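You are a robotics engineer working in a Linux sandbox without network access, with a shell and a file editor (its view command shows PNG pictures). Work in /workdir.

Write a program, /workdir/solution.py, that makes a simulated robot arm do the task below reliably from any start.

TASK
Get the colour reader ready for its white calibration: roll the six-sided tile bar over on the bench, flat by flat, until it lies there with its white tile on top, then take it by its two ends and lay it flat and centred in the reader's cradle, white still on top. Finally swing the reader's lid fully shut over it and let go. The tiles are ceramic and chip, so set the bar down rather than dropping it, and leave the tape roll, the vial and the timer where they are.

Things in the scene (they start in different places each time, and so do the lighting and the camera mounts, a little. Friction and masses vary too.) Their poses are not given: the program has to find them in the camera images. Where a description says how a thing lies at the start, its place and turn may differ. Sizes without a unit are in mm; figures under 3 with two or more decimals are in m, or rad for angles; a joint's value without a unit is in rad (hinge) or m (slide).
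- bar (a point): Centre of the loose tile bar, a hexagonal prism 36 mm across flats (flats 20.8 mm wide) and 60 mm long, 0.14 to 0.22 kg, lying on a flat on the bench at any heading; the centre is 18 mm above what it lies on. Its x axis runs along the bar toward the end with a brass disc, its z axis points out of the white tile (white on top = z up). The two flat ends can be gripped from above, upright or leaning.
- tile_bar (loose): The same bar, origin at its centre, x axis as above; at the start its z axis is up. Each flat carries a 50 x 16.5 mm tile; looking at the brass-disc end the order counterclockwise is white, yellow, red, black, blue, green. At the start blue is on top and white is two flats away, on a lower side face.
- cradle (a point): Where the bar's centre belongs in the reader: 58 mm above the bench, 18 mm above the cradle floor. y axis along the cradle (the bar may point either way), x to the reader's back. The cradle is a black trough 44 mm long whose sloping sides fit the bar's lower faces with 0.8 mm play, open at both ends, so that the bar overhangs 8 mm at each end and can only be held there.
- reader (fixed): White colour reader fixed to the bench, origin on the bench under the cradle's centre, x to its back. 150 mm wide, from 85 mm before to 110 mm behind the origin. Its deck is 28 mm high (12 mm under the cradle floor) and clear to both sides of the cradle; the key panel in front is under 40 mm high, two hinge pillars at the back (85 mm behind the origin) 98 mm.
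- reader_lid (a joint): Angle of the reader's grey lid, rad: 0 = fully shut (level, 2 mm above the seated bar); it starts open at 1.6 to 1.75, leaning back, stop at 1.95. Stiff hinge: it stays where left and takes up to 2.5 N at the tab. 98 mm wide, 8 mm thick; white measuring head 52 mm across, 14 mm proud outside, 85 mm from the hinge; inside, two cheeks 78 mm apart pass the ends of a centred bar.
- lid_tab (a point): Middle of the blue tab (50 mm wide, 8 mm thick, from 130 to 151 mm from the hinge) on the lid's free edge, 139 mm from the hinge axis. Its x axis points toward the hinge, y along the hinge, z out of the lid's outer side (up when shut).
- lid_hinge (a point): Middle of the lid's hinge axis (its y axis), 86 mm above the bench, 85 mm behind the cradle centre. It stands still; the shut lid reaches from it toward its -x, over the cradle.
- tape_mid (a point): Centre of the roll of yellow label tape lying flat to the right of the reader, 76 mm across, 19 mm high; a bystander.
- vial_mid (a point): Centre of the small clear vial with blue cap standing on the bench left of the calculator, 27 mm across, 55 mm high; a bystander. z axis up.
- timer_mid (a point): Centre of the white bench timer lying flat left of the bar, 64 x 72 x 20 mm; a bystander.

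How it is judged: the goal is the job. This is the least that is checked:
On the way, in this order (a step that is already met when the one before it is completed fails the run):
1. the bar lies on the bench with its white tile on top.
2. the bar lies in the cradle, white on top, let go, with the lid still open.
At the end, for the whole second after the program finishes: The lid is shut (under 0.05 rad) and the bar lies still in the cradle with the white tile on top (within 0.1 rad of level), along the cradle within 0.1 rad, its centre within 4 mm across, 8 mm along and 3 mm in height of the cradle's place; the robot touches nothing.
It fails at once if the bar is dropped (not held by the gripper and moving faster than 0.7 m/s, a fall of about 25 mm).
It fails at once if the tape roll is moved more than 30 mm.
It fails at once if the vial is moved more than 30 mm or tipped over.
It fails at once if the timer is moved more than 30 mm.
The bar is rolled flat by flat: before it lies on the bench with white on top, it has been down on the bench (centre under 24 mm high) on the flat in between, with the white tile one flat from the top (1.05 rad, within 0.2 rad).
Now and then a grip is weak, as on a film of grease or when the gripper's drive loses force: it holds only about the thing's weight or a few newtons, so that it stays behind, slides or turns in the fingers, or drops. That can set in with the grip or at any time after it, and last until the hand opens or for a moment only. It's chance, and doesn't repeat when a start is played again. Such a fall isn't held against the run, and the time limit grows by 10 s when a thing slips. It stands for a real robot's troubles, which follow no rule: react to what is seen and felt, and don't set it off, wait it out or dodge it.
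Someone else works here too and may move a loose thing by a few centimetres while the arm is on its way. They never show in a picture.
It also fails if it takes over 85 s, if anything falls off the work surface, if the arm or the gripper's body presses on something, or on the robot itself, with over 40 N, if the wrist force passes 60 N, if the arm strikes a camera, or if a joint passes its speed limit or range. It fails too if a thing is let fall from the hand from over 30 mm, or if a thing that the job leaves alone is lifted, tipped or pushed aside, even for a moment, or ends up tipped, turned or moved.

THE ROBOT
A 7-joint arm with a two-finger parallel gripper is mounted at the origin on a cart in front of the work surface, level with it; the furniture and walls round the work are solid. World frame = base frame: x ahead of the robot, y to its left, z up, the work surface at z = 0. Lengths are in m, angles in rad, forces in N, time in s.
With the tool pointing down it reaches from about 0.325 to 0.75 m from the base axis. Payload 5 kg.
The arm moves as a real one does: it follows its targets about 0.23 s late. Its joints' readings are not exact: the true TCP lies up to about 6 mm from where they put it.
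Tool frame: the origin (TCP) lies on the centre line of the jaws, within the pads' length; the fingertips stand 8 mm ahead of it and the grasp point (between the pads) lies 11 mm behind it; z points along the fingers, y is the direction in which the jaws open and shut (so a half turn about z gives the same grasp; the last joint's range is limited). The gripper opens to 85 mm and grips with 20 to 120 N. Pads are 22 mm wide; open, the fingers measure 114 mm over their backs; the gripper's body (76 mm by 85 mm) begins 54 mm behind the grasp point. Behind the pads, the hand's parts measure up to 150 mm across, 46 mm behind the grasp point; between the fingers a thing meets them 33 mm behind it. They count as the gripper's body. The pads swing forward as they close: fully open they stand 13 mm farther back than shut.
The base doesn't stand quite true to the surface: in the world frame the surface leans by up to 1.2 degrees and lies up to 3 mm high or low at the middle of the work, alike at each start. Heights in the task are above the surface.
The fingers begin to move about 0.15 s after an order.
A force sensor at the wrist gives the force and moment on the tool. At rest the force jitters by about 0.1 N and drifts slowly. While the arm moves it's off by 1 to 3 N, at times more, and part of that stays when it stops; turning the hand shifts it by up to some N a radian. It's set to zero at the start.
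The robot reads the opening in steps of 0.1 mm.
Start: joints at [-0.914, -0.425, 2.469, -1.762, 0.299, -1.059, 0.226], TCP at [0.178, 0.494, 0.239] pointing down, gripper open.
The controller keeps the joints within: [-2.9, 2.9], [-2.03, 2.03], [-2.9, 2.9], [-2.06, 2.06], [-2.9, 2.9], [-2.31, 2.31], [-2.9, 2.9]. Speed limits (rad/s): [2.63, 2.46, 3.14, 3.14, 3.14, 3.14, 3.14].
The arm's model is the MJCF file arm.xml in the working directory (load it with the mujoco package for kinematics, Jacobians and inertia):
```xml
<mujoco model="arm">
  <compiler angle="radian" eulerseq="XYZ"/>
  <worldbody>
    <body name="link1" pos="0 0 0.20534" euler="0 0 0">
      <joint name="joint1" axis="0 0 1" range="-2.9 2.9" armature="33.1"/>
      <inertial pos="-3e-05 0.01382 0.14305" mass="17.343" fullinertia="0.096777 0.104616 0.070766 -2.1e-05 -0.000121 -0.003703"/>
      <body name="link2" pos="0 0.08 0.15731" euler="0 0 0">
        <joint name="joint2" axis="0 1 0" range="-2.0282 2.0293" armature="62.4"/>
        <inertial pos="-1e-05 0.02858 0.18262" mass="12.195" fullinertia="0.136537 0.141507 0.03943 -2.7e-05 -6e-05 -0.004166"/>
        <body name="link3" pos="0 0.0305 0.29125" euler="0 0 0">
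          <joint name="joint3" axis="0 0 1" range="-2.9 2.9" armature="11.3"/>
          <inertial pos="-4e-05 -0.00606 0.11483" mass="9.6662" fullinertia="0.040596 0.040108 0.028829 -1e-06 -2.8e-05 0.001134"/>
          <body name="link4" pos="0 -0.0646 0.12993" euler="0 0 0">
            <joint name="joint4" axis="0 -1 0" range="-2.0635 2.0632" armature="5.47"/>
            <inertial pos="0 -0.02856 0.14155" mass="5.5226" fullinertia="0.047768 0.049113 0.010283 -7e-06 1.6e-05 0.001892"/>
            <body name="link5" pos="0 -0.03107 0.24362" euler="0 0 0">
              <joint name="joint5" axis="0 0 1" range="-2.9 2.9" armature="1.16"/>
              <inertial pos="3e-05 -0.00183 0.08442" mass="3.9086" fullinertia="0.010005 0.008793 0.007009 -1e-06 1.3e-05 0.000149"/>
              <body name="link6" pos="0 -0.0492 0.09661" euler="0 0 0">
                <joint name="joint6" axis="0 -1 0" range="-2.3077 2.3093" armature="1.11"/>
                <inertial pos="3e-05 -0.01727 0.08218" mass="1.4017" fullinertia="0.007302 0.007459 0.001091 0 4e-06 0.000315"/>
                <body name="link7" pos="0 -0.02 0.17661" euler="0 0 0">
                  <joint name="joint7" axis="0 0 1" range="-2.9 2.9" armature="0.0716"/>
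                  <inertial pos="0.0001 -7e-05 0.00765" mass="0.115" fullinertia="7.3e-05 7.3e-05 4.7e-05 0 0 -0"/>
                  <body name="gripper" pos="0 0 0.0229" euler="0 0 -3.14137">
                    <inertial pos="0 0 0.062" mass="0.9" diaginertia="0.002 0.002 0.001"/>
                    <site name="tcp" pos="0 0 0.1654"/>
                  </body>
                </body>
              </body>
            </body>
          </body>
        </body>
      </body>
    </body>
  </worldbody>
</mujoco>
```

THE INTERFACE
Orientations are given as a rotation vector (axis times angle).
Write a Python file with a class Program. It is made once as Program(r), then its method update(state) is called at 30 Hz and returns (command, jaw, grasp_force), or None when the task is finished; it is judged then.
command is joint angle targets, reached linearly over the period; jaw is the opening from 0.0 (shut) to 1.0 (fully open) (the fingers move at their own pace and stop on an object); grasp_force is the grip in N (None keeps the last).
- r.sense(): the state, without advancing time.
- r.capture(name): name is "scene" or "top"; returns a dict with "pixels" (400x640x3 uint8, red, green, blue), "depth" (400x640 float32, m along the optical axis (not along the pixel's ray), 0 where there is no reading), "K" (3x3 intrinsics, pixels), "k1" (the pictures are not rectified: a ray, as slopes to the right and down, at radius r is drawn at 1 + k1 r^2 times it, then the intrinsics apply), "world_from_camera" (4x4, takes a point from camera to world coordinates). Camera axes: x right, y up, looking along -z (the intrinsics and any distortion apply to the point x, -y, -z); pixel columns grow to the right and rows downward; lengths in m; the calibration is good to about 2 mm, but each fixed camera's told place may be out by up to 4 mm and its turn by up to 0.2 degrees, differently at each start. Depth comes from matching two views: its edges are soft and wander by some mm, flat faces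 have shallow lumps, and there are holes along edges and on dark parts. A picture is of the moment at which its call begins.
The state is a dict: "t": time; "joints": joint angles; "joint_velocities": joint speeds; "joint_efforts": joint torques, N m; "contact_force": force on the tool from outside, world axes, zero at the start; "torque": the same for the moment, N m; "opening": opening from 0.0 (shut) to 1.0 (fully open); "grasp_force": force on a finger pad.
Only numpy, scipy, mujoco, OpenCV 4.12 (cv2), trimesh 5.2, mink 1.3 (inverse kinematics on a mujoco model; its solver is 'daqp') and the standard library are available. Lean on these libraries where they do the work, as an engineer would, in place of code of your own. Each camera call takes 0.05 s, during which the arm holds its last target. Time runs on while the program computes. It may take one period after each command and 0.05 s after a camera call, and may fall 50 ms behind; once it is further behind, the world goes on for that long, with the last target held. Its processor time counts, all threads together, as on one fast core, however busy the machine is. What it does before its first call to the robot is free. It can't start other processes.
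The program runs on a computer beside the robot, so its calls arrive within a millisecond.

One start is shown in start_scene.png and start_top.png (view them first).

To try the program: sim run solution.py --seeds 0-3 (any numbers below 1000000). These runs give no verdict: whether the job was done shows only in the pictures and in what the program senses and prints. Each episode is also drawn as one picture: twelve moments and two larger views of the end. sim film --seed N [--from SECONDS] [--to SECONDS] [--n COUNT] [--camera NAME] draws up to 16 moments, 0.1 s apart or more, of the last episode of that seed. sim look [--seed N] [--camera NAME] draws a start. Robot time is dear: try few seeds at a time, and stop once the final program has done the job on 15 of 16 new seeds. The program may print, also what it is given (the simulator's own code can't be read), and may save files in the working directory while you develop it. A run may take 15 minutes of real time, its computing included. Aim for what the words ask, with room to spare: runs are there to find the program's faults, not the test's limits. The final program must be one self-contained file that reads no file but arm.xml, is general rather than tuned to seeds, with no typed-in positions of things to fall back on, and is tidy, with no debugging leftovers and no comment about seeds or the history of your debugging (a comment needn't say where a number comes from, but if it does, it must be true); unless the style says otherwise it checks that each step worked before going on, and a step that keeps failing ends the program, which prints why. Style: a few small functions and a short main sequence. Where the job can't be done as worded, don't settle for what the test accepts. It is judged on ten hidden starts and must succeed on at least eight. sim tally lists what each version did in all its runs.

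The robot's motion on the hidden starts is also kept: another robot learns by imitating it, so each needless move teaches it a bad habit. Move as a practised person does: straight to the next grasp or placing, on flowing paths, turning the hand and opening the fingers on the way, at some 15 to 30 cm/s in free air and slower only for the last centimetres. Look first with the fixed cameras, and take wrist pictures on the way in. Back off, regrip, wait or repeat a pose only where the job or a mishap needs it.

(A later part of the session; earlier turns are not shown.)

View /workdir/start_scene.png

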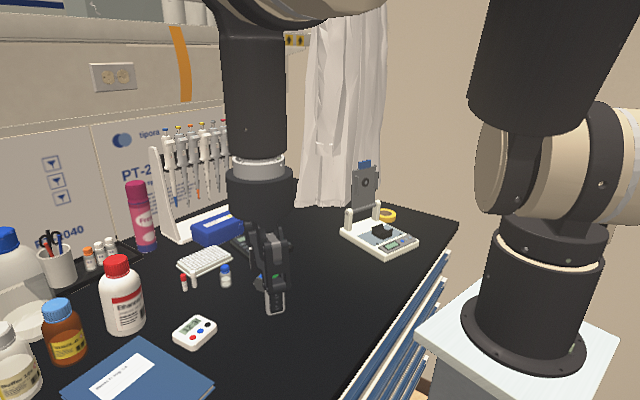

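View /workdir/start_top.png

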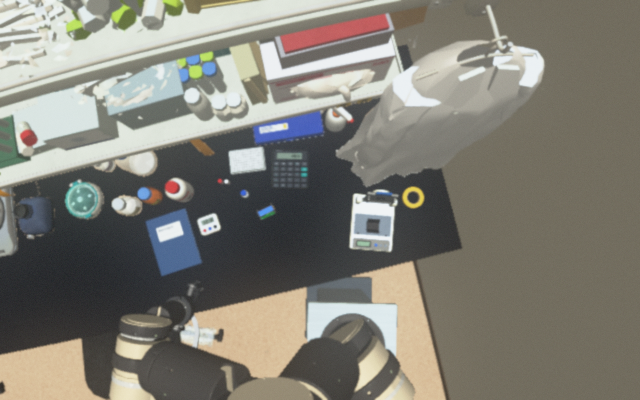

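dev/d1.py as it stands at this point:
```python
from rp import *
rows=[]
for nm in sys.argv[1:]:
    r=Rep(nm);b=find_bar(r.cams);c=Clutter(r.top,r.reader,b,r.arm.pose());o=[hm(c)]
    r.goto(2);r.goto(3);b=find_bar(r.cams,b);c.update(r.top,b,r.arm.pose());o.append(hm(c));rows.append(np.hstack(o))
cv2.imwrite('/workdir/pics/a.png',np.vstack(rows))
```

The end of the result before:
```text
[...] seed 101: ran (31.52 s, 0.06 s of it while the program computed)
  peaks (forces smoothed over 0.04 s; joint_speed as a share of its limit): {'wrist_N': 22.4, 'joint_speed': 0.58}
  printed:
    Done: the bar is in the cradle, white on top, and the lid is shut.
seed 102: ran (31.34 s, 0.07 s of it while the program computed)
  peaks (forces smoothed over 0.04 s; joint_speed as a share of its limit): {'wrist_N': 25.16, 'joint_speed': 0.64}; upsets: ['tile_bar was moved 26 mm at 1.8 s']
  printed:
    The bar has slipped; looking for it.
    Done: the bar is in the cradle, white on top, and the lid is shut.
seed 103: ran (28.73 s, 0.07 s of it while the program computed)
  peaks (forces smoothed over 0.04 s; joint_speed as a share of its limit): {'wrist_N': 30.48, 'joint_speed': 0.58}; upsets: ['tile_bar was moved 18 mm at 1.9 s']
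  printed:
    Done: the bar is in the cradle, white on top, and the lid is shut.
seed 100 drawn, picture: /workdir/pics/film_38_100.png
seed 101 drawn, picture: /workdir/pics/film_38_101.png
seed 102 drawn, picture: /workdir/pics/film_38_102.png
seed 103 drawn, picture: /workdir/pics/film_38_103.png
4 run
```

```bash
cd /workdir && cat > dev/sheet.py <<'E'
import sys,cv2,glob,os,numpy as np
rows=[]
for s in sys.argv[1:]:
    a=cv2.imread(max(glob.glob(f'/workdir/pics/film_*_{s}.png'),key=os.path.getmtime))
    t=[cv2.resize(a[r*225+85:r*225+185,c*300+85:c*300+215],(260,200),interpolation=cv2.INTER_CUBIC) for r,c in((1,0),(1,2),(2,0),(2,1))]
    t.append(cv2.resize(a[675+170:675+370,760:1020],(260,200)));t.append(cv2.resize(a[675+130:675+330,170:430],(260,200)))
    row=np.hstack(t);cv2.putText(row,s,(4,16),0,.6,(0,255,255),2);rows.append(row)
cv2.imwrite('/workdir/pics/a.png',np.vstack(rows))
E
python dev/sheet.py 100 101 102 103
```

View /workdir/pics/a.png

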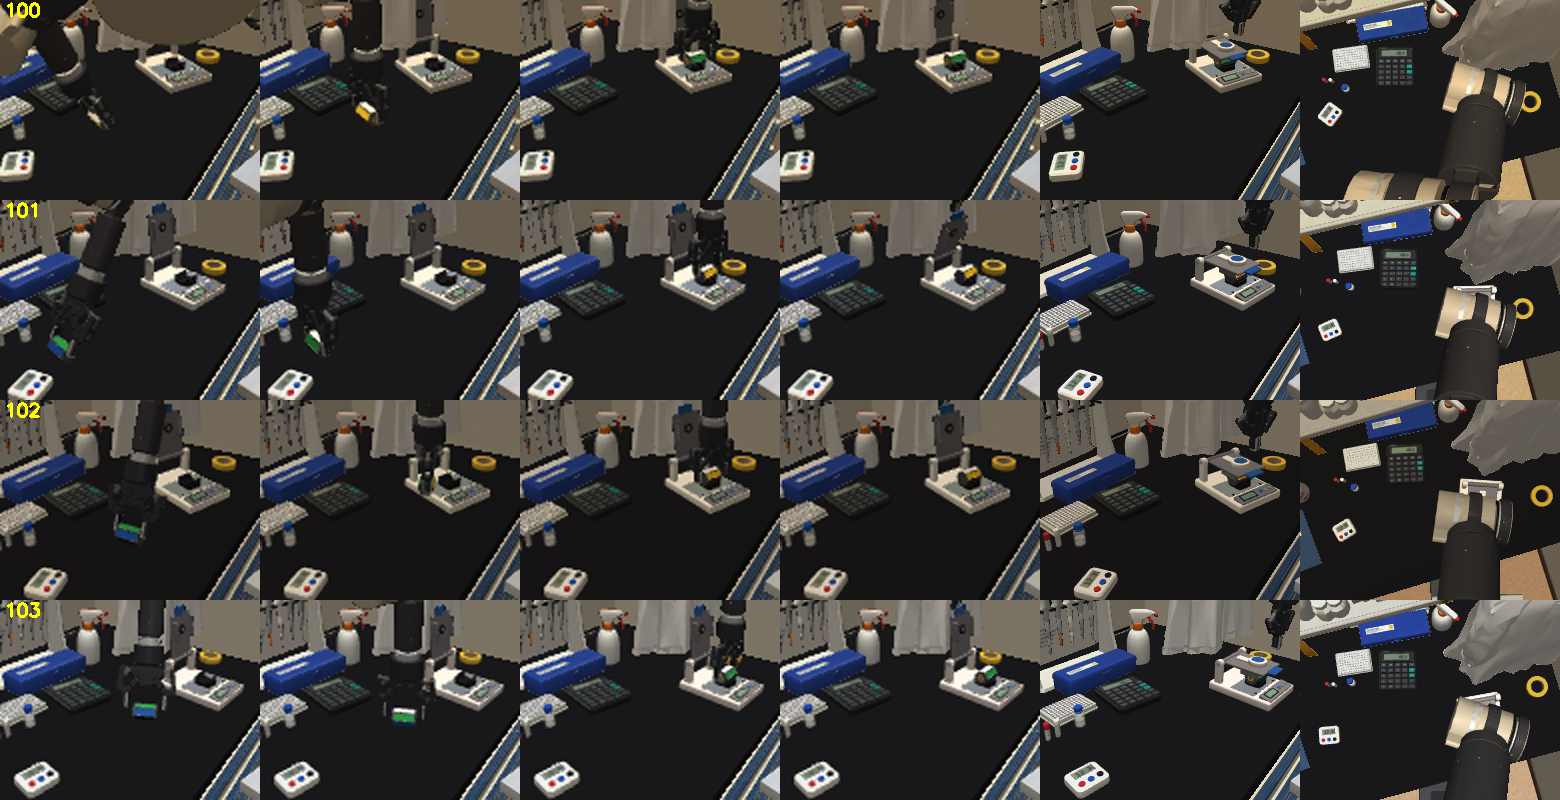

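```bash
cd /workdir && sim run solution.py --seeds 104-107 | grep -v drawn; python dev/sheet.py 104 105 106 107
```

View /workdir/pics/a.png

```text
seed 104: ran (29.97 s, 0.13 s of it while the program computed)
  peaks (forces smoothed over 0.04 s; joint_speed as a share of its limit): {'wrist_N': 27.21, 'joint_speed': 0.57}
  printed:
    Done: the bar is in the cradle, white on top, and the lid is shut.
seed 105: ran (36.68 s, 0.19 s of it while the program computed)
  peaks (forces smoothed over 0.04 s; joint_speed as a share of its limit): {'wrist_N': 27.92, 'joint_speed': 0.55}; upsets: ['tile_bar was moved 29 mm at 2.1 s']
  printed:
    Done: the bar is in the cradle, white on top, and the lid is shut.
seed 106: ran (31.66 s, 0.26 s of it while the program computed)
  peaks (forces smoothed over 0.04 s; joint_speed as a share of its limit): {'wrist_N': 31.93, 'joint_speed': 0.58}
  printed:
    The bar is not lying as expected; going by what is seen.
    Done: the bar is in the cradle, white on top, and the lid is shut.
seed 107: ran (34.77 s, 0.1 s of it while the program computed)
  peaks (forces smoothed over 0.04 s; joint_speed as a share of its limit): {'wrist_N': 32.86, 'joint_speed': 0.55}
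  printed:
    The bar has slipped; looking for it.
    Done: the bar is in the cradle, white on top, and the lid is shut.
4 run
```

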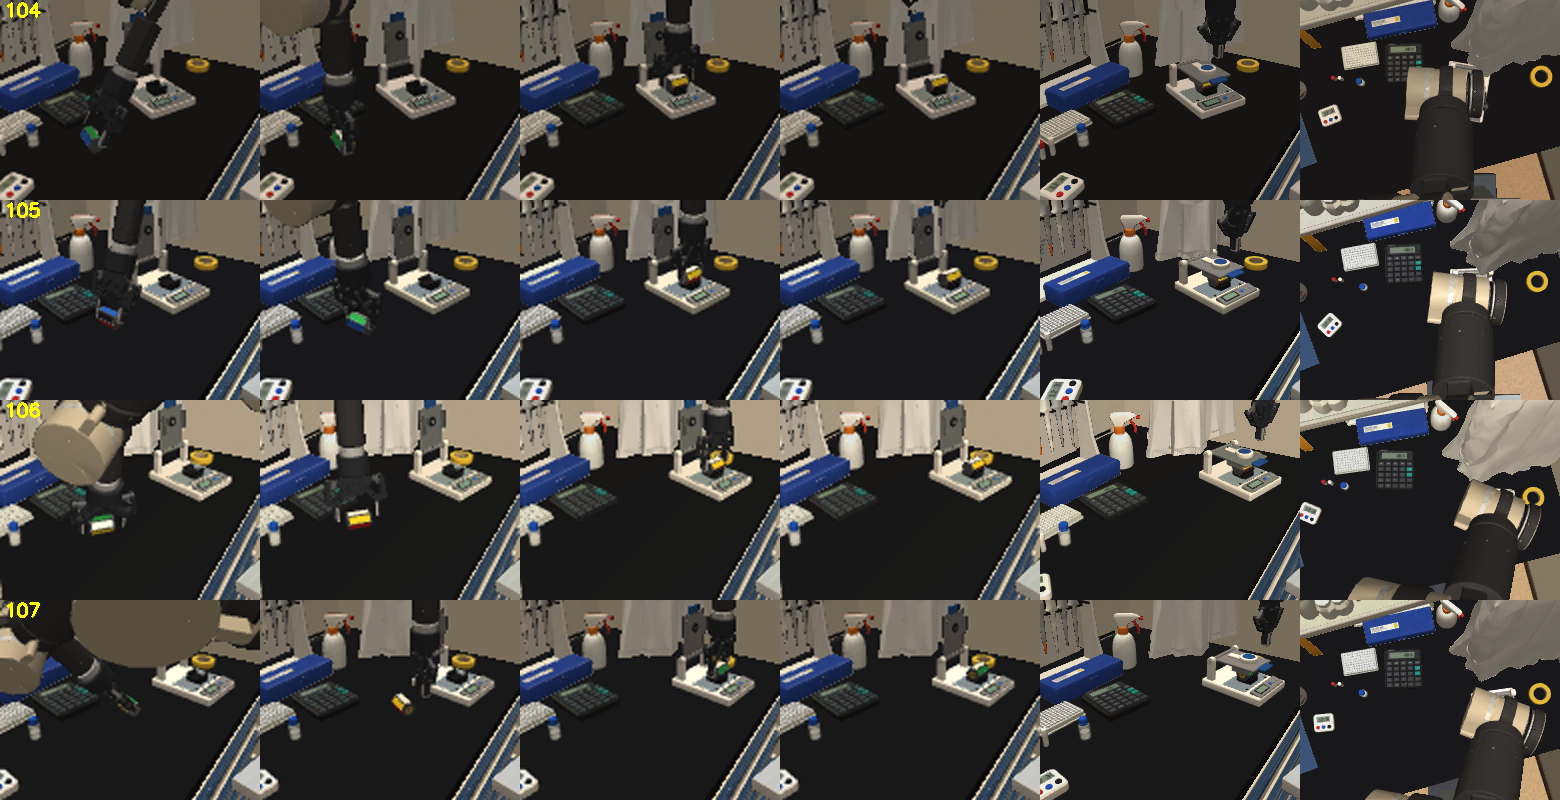

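```bash
cd /workdir && sim film --seed 105 --from 1.5 --to 12 --n 16 --camera scene; sim film --seed 105 --from 1.5 --to 12 --n 16 --camera top; ls -t pics | head -3
```

```text
picture: /workdir/pics/part_3_105.png
picture: /workdir/pics/part_4_105.png
part_4_105.png
part_3_105.png
a.png
```

View /workdir/pics/part_3_105.png

View /workdir/pics/part_4_105.png

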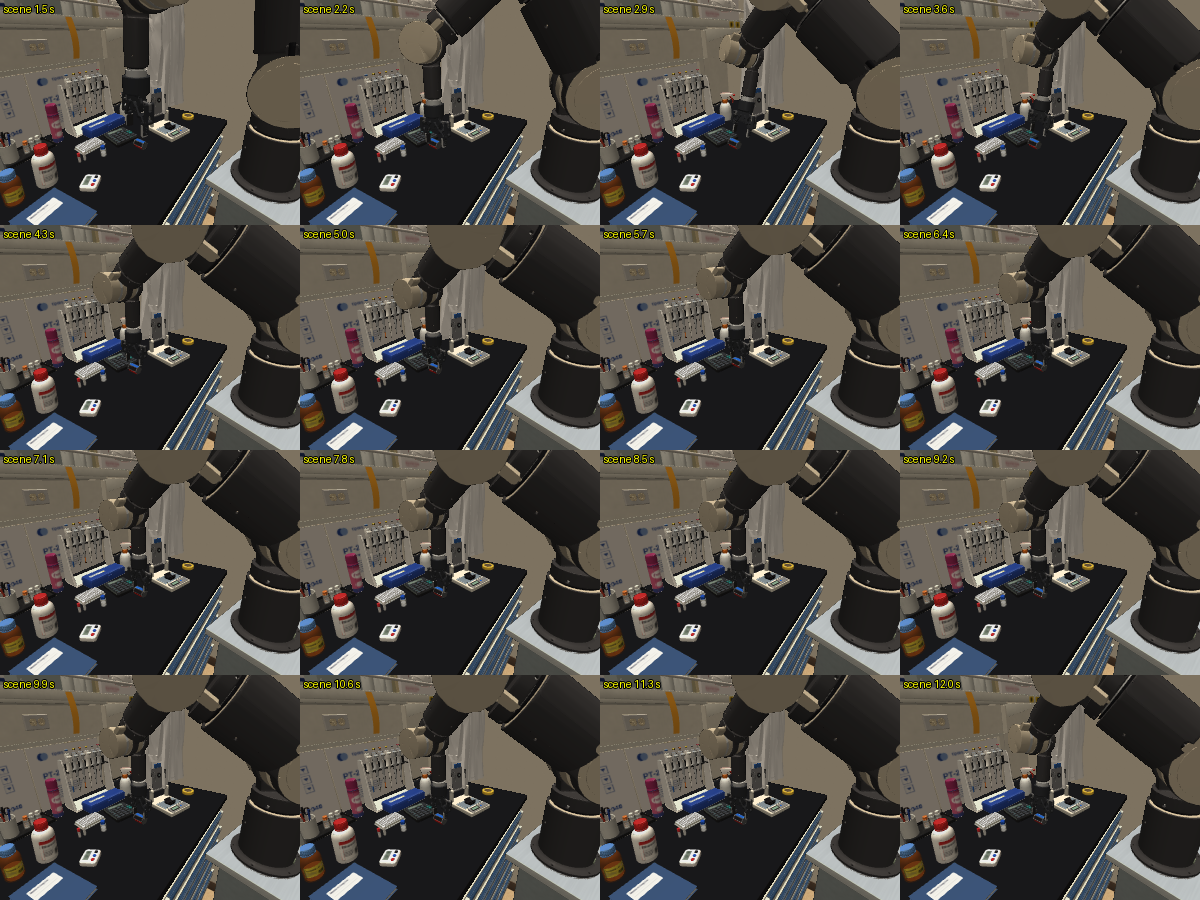

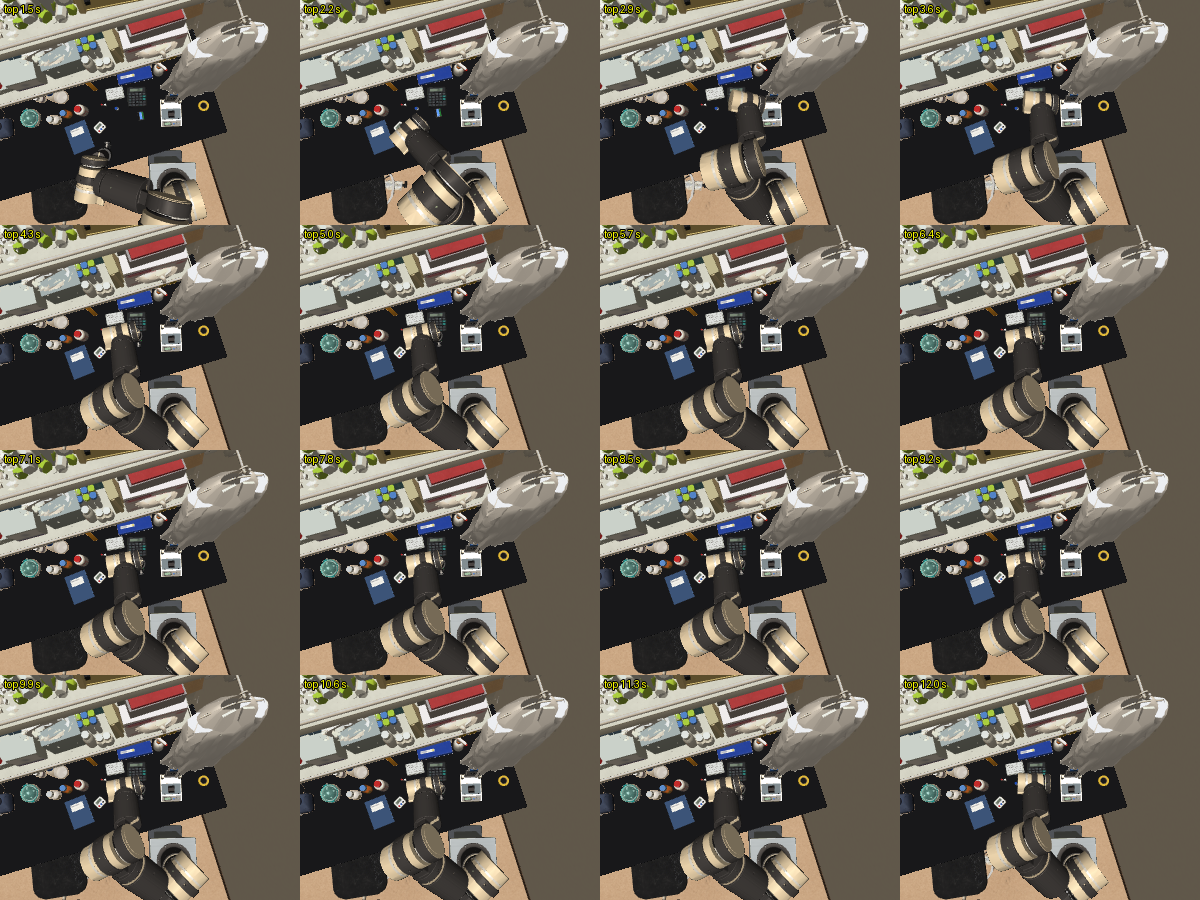

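```bash
cd /workdir && sim run solution.py --seeds 108-111 | grep -v drawn; python dev/sheet.py 108 109 110 111
```

View /workdir/pics/a.png

```text
seed 108: ran (30.41 s, 0.07 s of it while the program computed)
  peaks (forces smoothed over 0.04 s; joint_speed as a share of its limit): {'wrist_N': 37.94, 'joint_speed': 0.55}; upsets: ['tile_bar was moved 27 mm at 1.7 s']
  printed:
    Done: the bar is in the cradle, white on top, and the lid is shut.
seed 109: ran (28.78 s, 0.08 s of it while the program computed)
  peaks (forces smoothed over 0.04 s; joint_speed as a share of its limit): {'wrist_N': 25.17, 'joint_speed': 0.61}
  printed:
    Done: the bar is in the cradle, white on top, and the lid is shut.
seed 110: ran (28.62 s, 0.08 s of it while the program computed)
  peaks (forces smoothed over 0.04 s; joint_speed as a share of its limit): {'wrist_N': 29.25, 'joint_speed': 0.56}
  printed:
    Done: the bar is in the cradle, white on top, and the lid is shut.
seed 111: ran (30.33 s, 0.1 s of it while the program computed)
  peaks (forces smoothed over 0.04 s; joint_speed as a share of its limit): {'wrist_N': 23.01, 'joint_speed': 0.55}
  printed:
    Done: the bar is in the cradle, white on top, and the lid is shut.
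4 run
```

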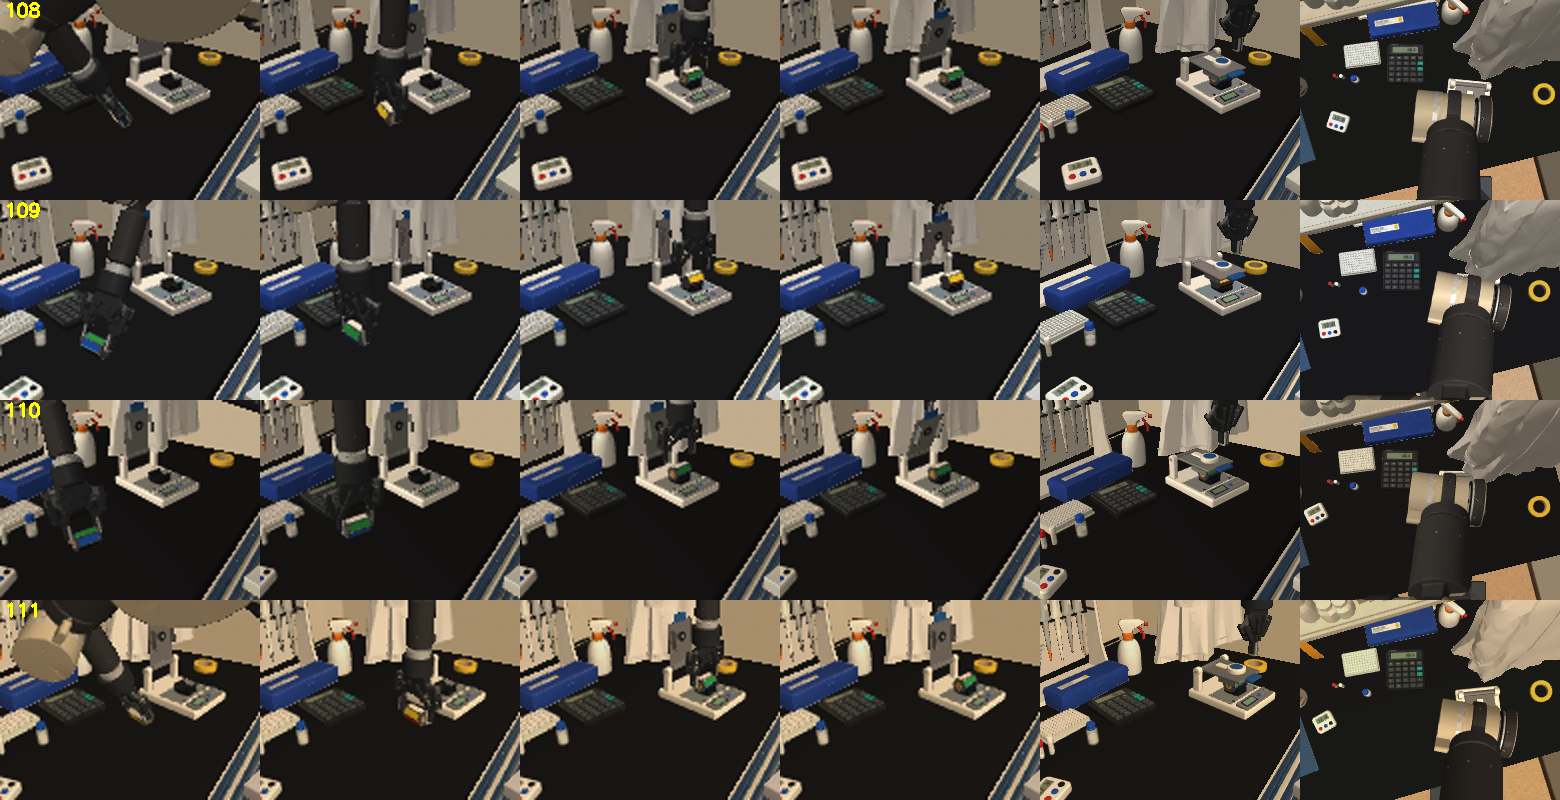

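```bash
cd /workdir && sim run solution.py --seeds 112-115 | grep -v drawn; python dev/sheet.py 112 113 114 115; sim tally
```

View /workdir/pics/a.png

```text
seed 112: ran (32.54 s, 0.11 s of it while the program computed)
  peaks (forces smoothed over 0.04 s; joint_speed as a share of its limit): {'wrist_N': 30.18, 'joint_speed': 0.61}
  printed:
    The bar has slipped; looking for it.
    Done: the bar is in the cradle, white on top, and the lid is shut.
seed 113: ran (32.1 s)
  peaks (forces smoothed over 0.04 s; joint_speed as a share of its limit): {'wrist_N': 31.3, 'joint_speed': 0.6}
  printed:
    The bar has slipped; looking for it.
    Done: the bar is in the cradle, white on top, and the lid is shut.
seed 114: ran (32.14 s, 0.11 s of it while the program computed)
  peaks (forces smoothed over 0.04 s; joint_speed as a share of its limit): {'wrist_N': 24.13, 'joint_speed': 0.63}
  printed:
    Done: the bar is in the cradle, white on top, and the lid is shut.
seed 115: ran (31.12 s, 0.12 s of it while the program computed)
  peaks (forces smoothed over 0.04 s; joint_speed as a share of its limit): {'wrist_N': 36.55, 'joint_speed': 0.6}
  printed:
    Done: the bar is in the cradle, white on top, and the lid is shut.
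4 run
versions 1-3: 9 runs
version 4, dev/run.py: 2 runs, on seeds 2-3; peak wrist force 47 N, highest fall 0 mm, largest shift of a thing to be left alone 0 mm
version 5, dev/run.py: 4 runs, on seeds 2-5; peak wrist force 37 N, highest fall 0 mm, largest shift of a thing to be left alone 0 mm
version 6, dev/run.py: 2 runs, on seeds 0-1; peak wrist force 44 N, highest fall 0 mm, largest shift of a thing to be left alone 0 mm
version 7, dev/run.py: 3 runs, on seeds 0-2; peak wrist force 26 N, highest fall 0 mm, largest shift of a thing to be left alone 0 mm
version 8, dev/run.py: 1 runs, on seeds 2; peak wrist force 20 N, highest fall 0 mm, largest shift of a thing to be left alone 0 mm
version 9, dev/run.py: 1 runs, on seeds 3; peak wrist force 26 N, highest fall 12 mm, largest shift of a thing to be left alone 0 mm
version 10, dev/run.py: 4 runs, on seeds 6-9; peak wrist force 48 N, highest fall 0 mm, largest shift of a thing to be left alone 0 mm
version 11, dev/run.py: 3 runs, on seeds 9-11; peak wrist force 30 N, highest fall 0 mm, largest shift of a thing to be left alone 0 mm
version 12, dev/run.py: 1 runs, on seeds 12; peak wrist force 62 N, highest fall 10 mm, largest shift of a thing to be left alone 0 mm
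version 13, dev/run.py: 1 runs, on seeds 12; peak wrist force 33 N, highest fall 14 mm, largest shift of a thing to be left alone 0 mm
version 14, dev/run.py: 3 runs, on seeds 13-15; peak wrist force 30 N, highest fall 0 mm, largest shift of a thing to be left alone 0 mm
version 15, solution.py as it stands: 16 runs, on seeds 100-115; peak wrist force 38 N, highest fall 0 mm, largest shift of a thing to be left alone 0 mm
```

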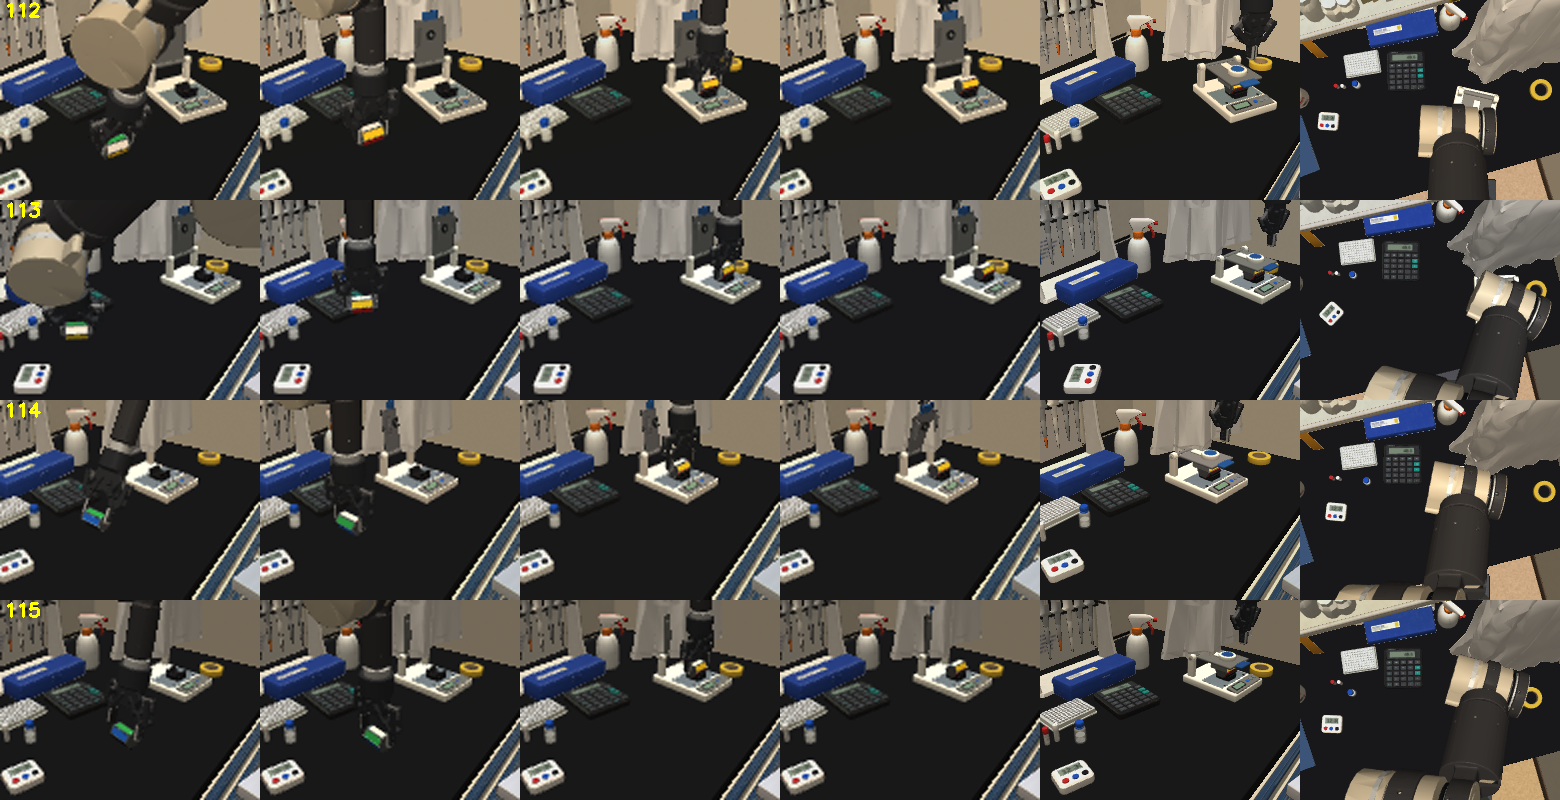

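```bash
cd /workdir && sim film --seed 102 --from 16 --to 24 --n 16 --camera scene; sim film --seed 112 --from 17 --to 25 --n 16 --camera scene; sim film --seed 113 --from 17 --to 25 --n 16 --camera scene; python - <<'E'
import cv2,glob,os,numpy as np
rows=[]
for s,(x,y) in (('102',(168,122)),('112',(178,128)),('113',(187,120))):
    a=cv2.imread(max(glob.glob(f'pics/part_*_{s}.png'),key=os.path.getmtime))
    t=[cv2.resize(a[r*225+y-28:r*225+y+22,c*300+x-25:c*300+x+20],None,fx=4,fy=4,interpolation=cv2.INTER_CUBIC) for r in range(4) for c in range(4)]
    rows+=[np.hstack(t[:8]),np.hstack(t[8:])]
cv2.imwrite('pics/a.png',np.vstack(rows))
E
```

View /workdir/pics/a.png

```text
picture: /workdir/pics/part_5_102.png
picture: /workdir/pics/part_6_112.png
picture: /workdir/pics/part_7_113.png
```

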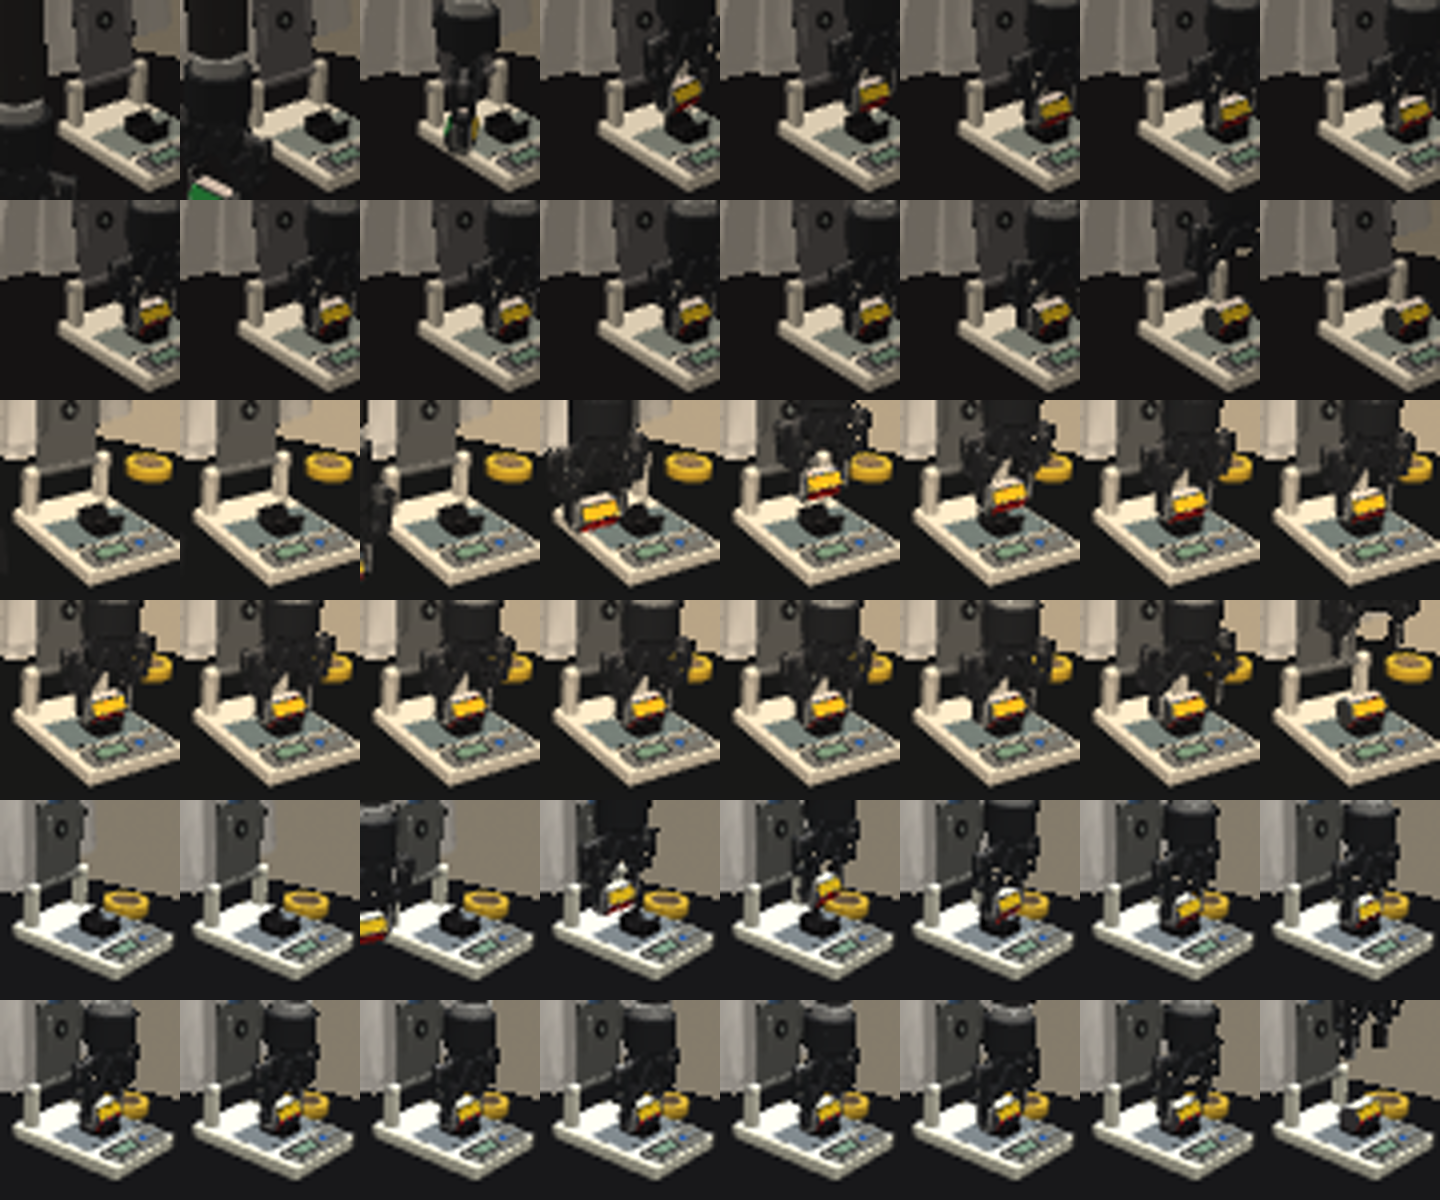

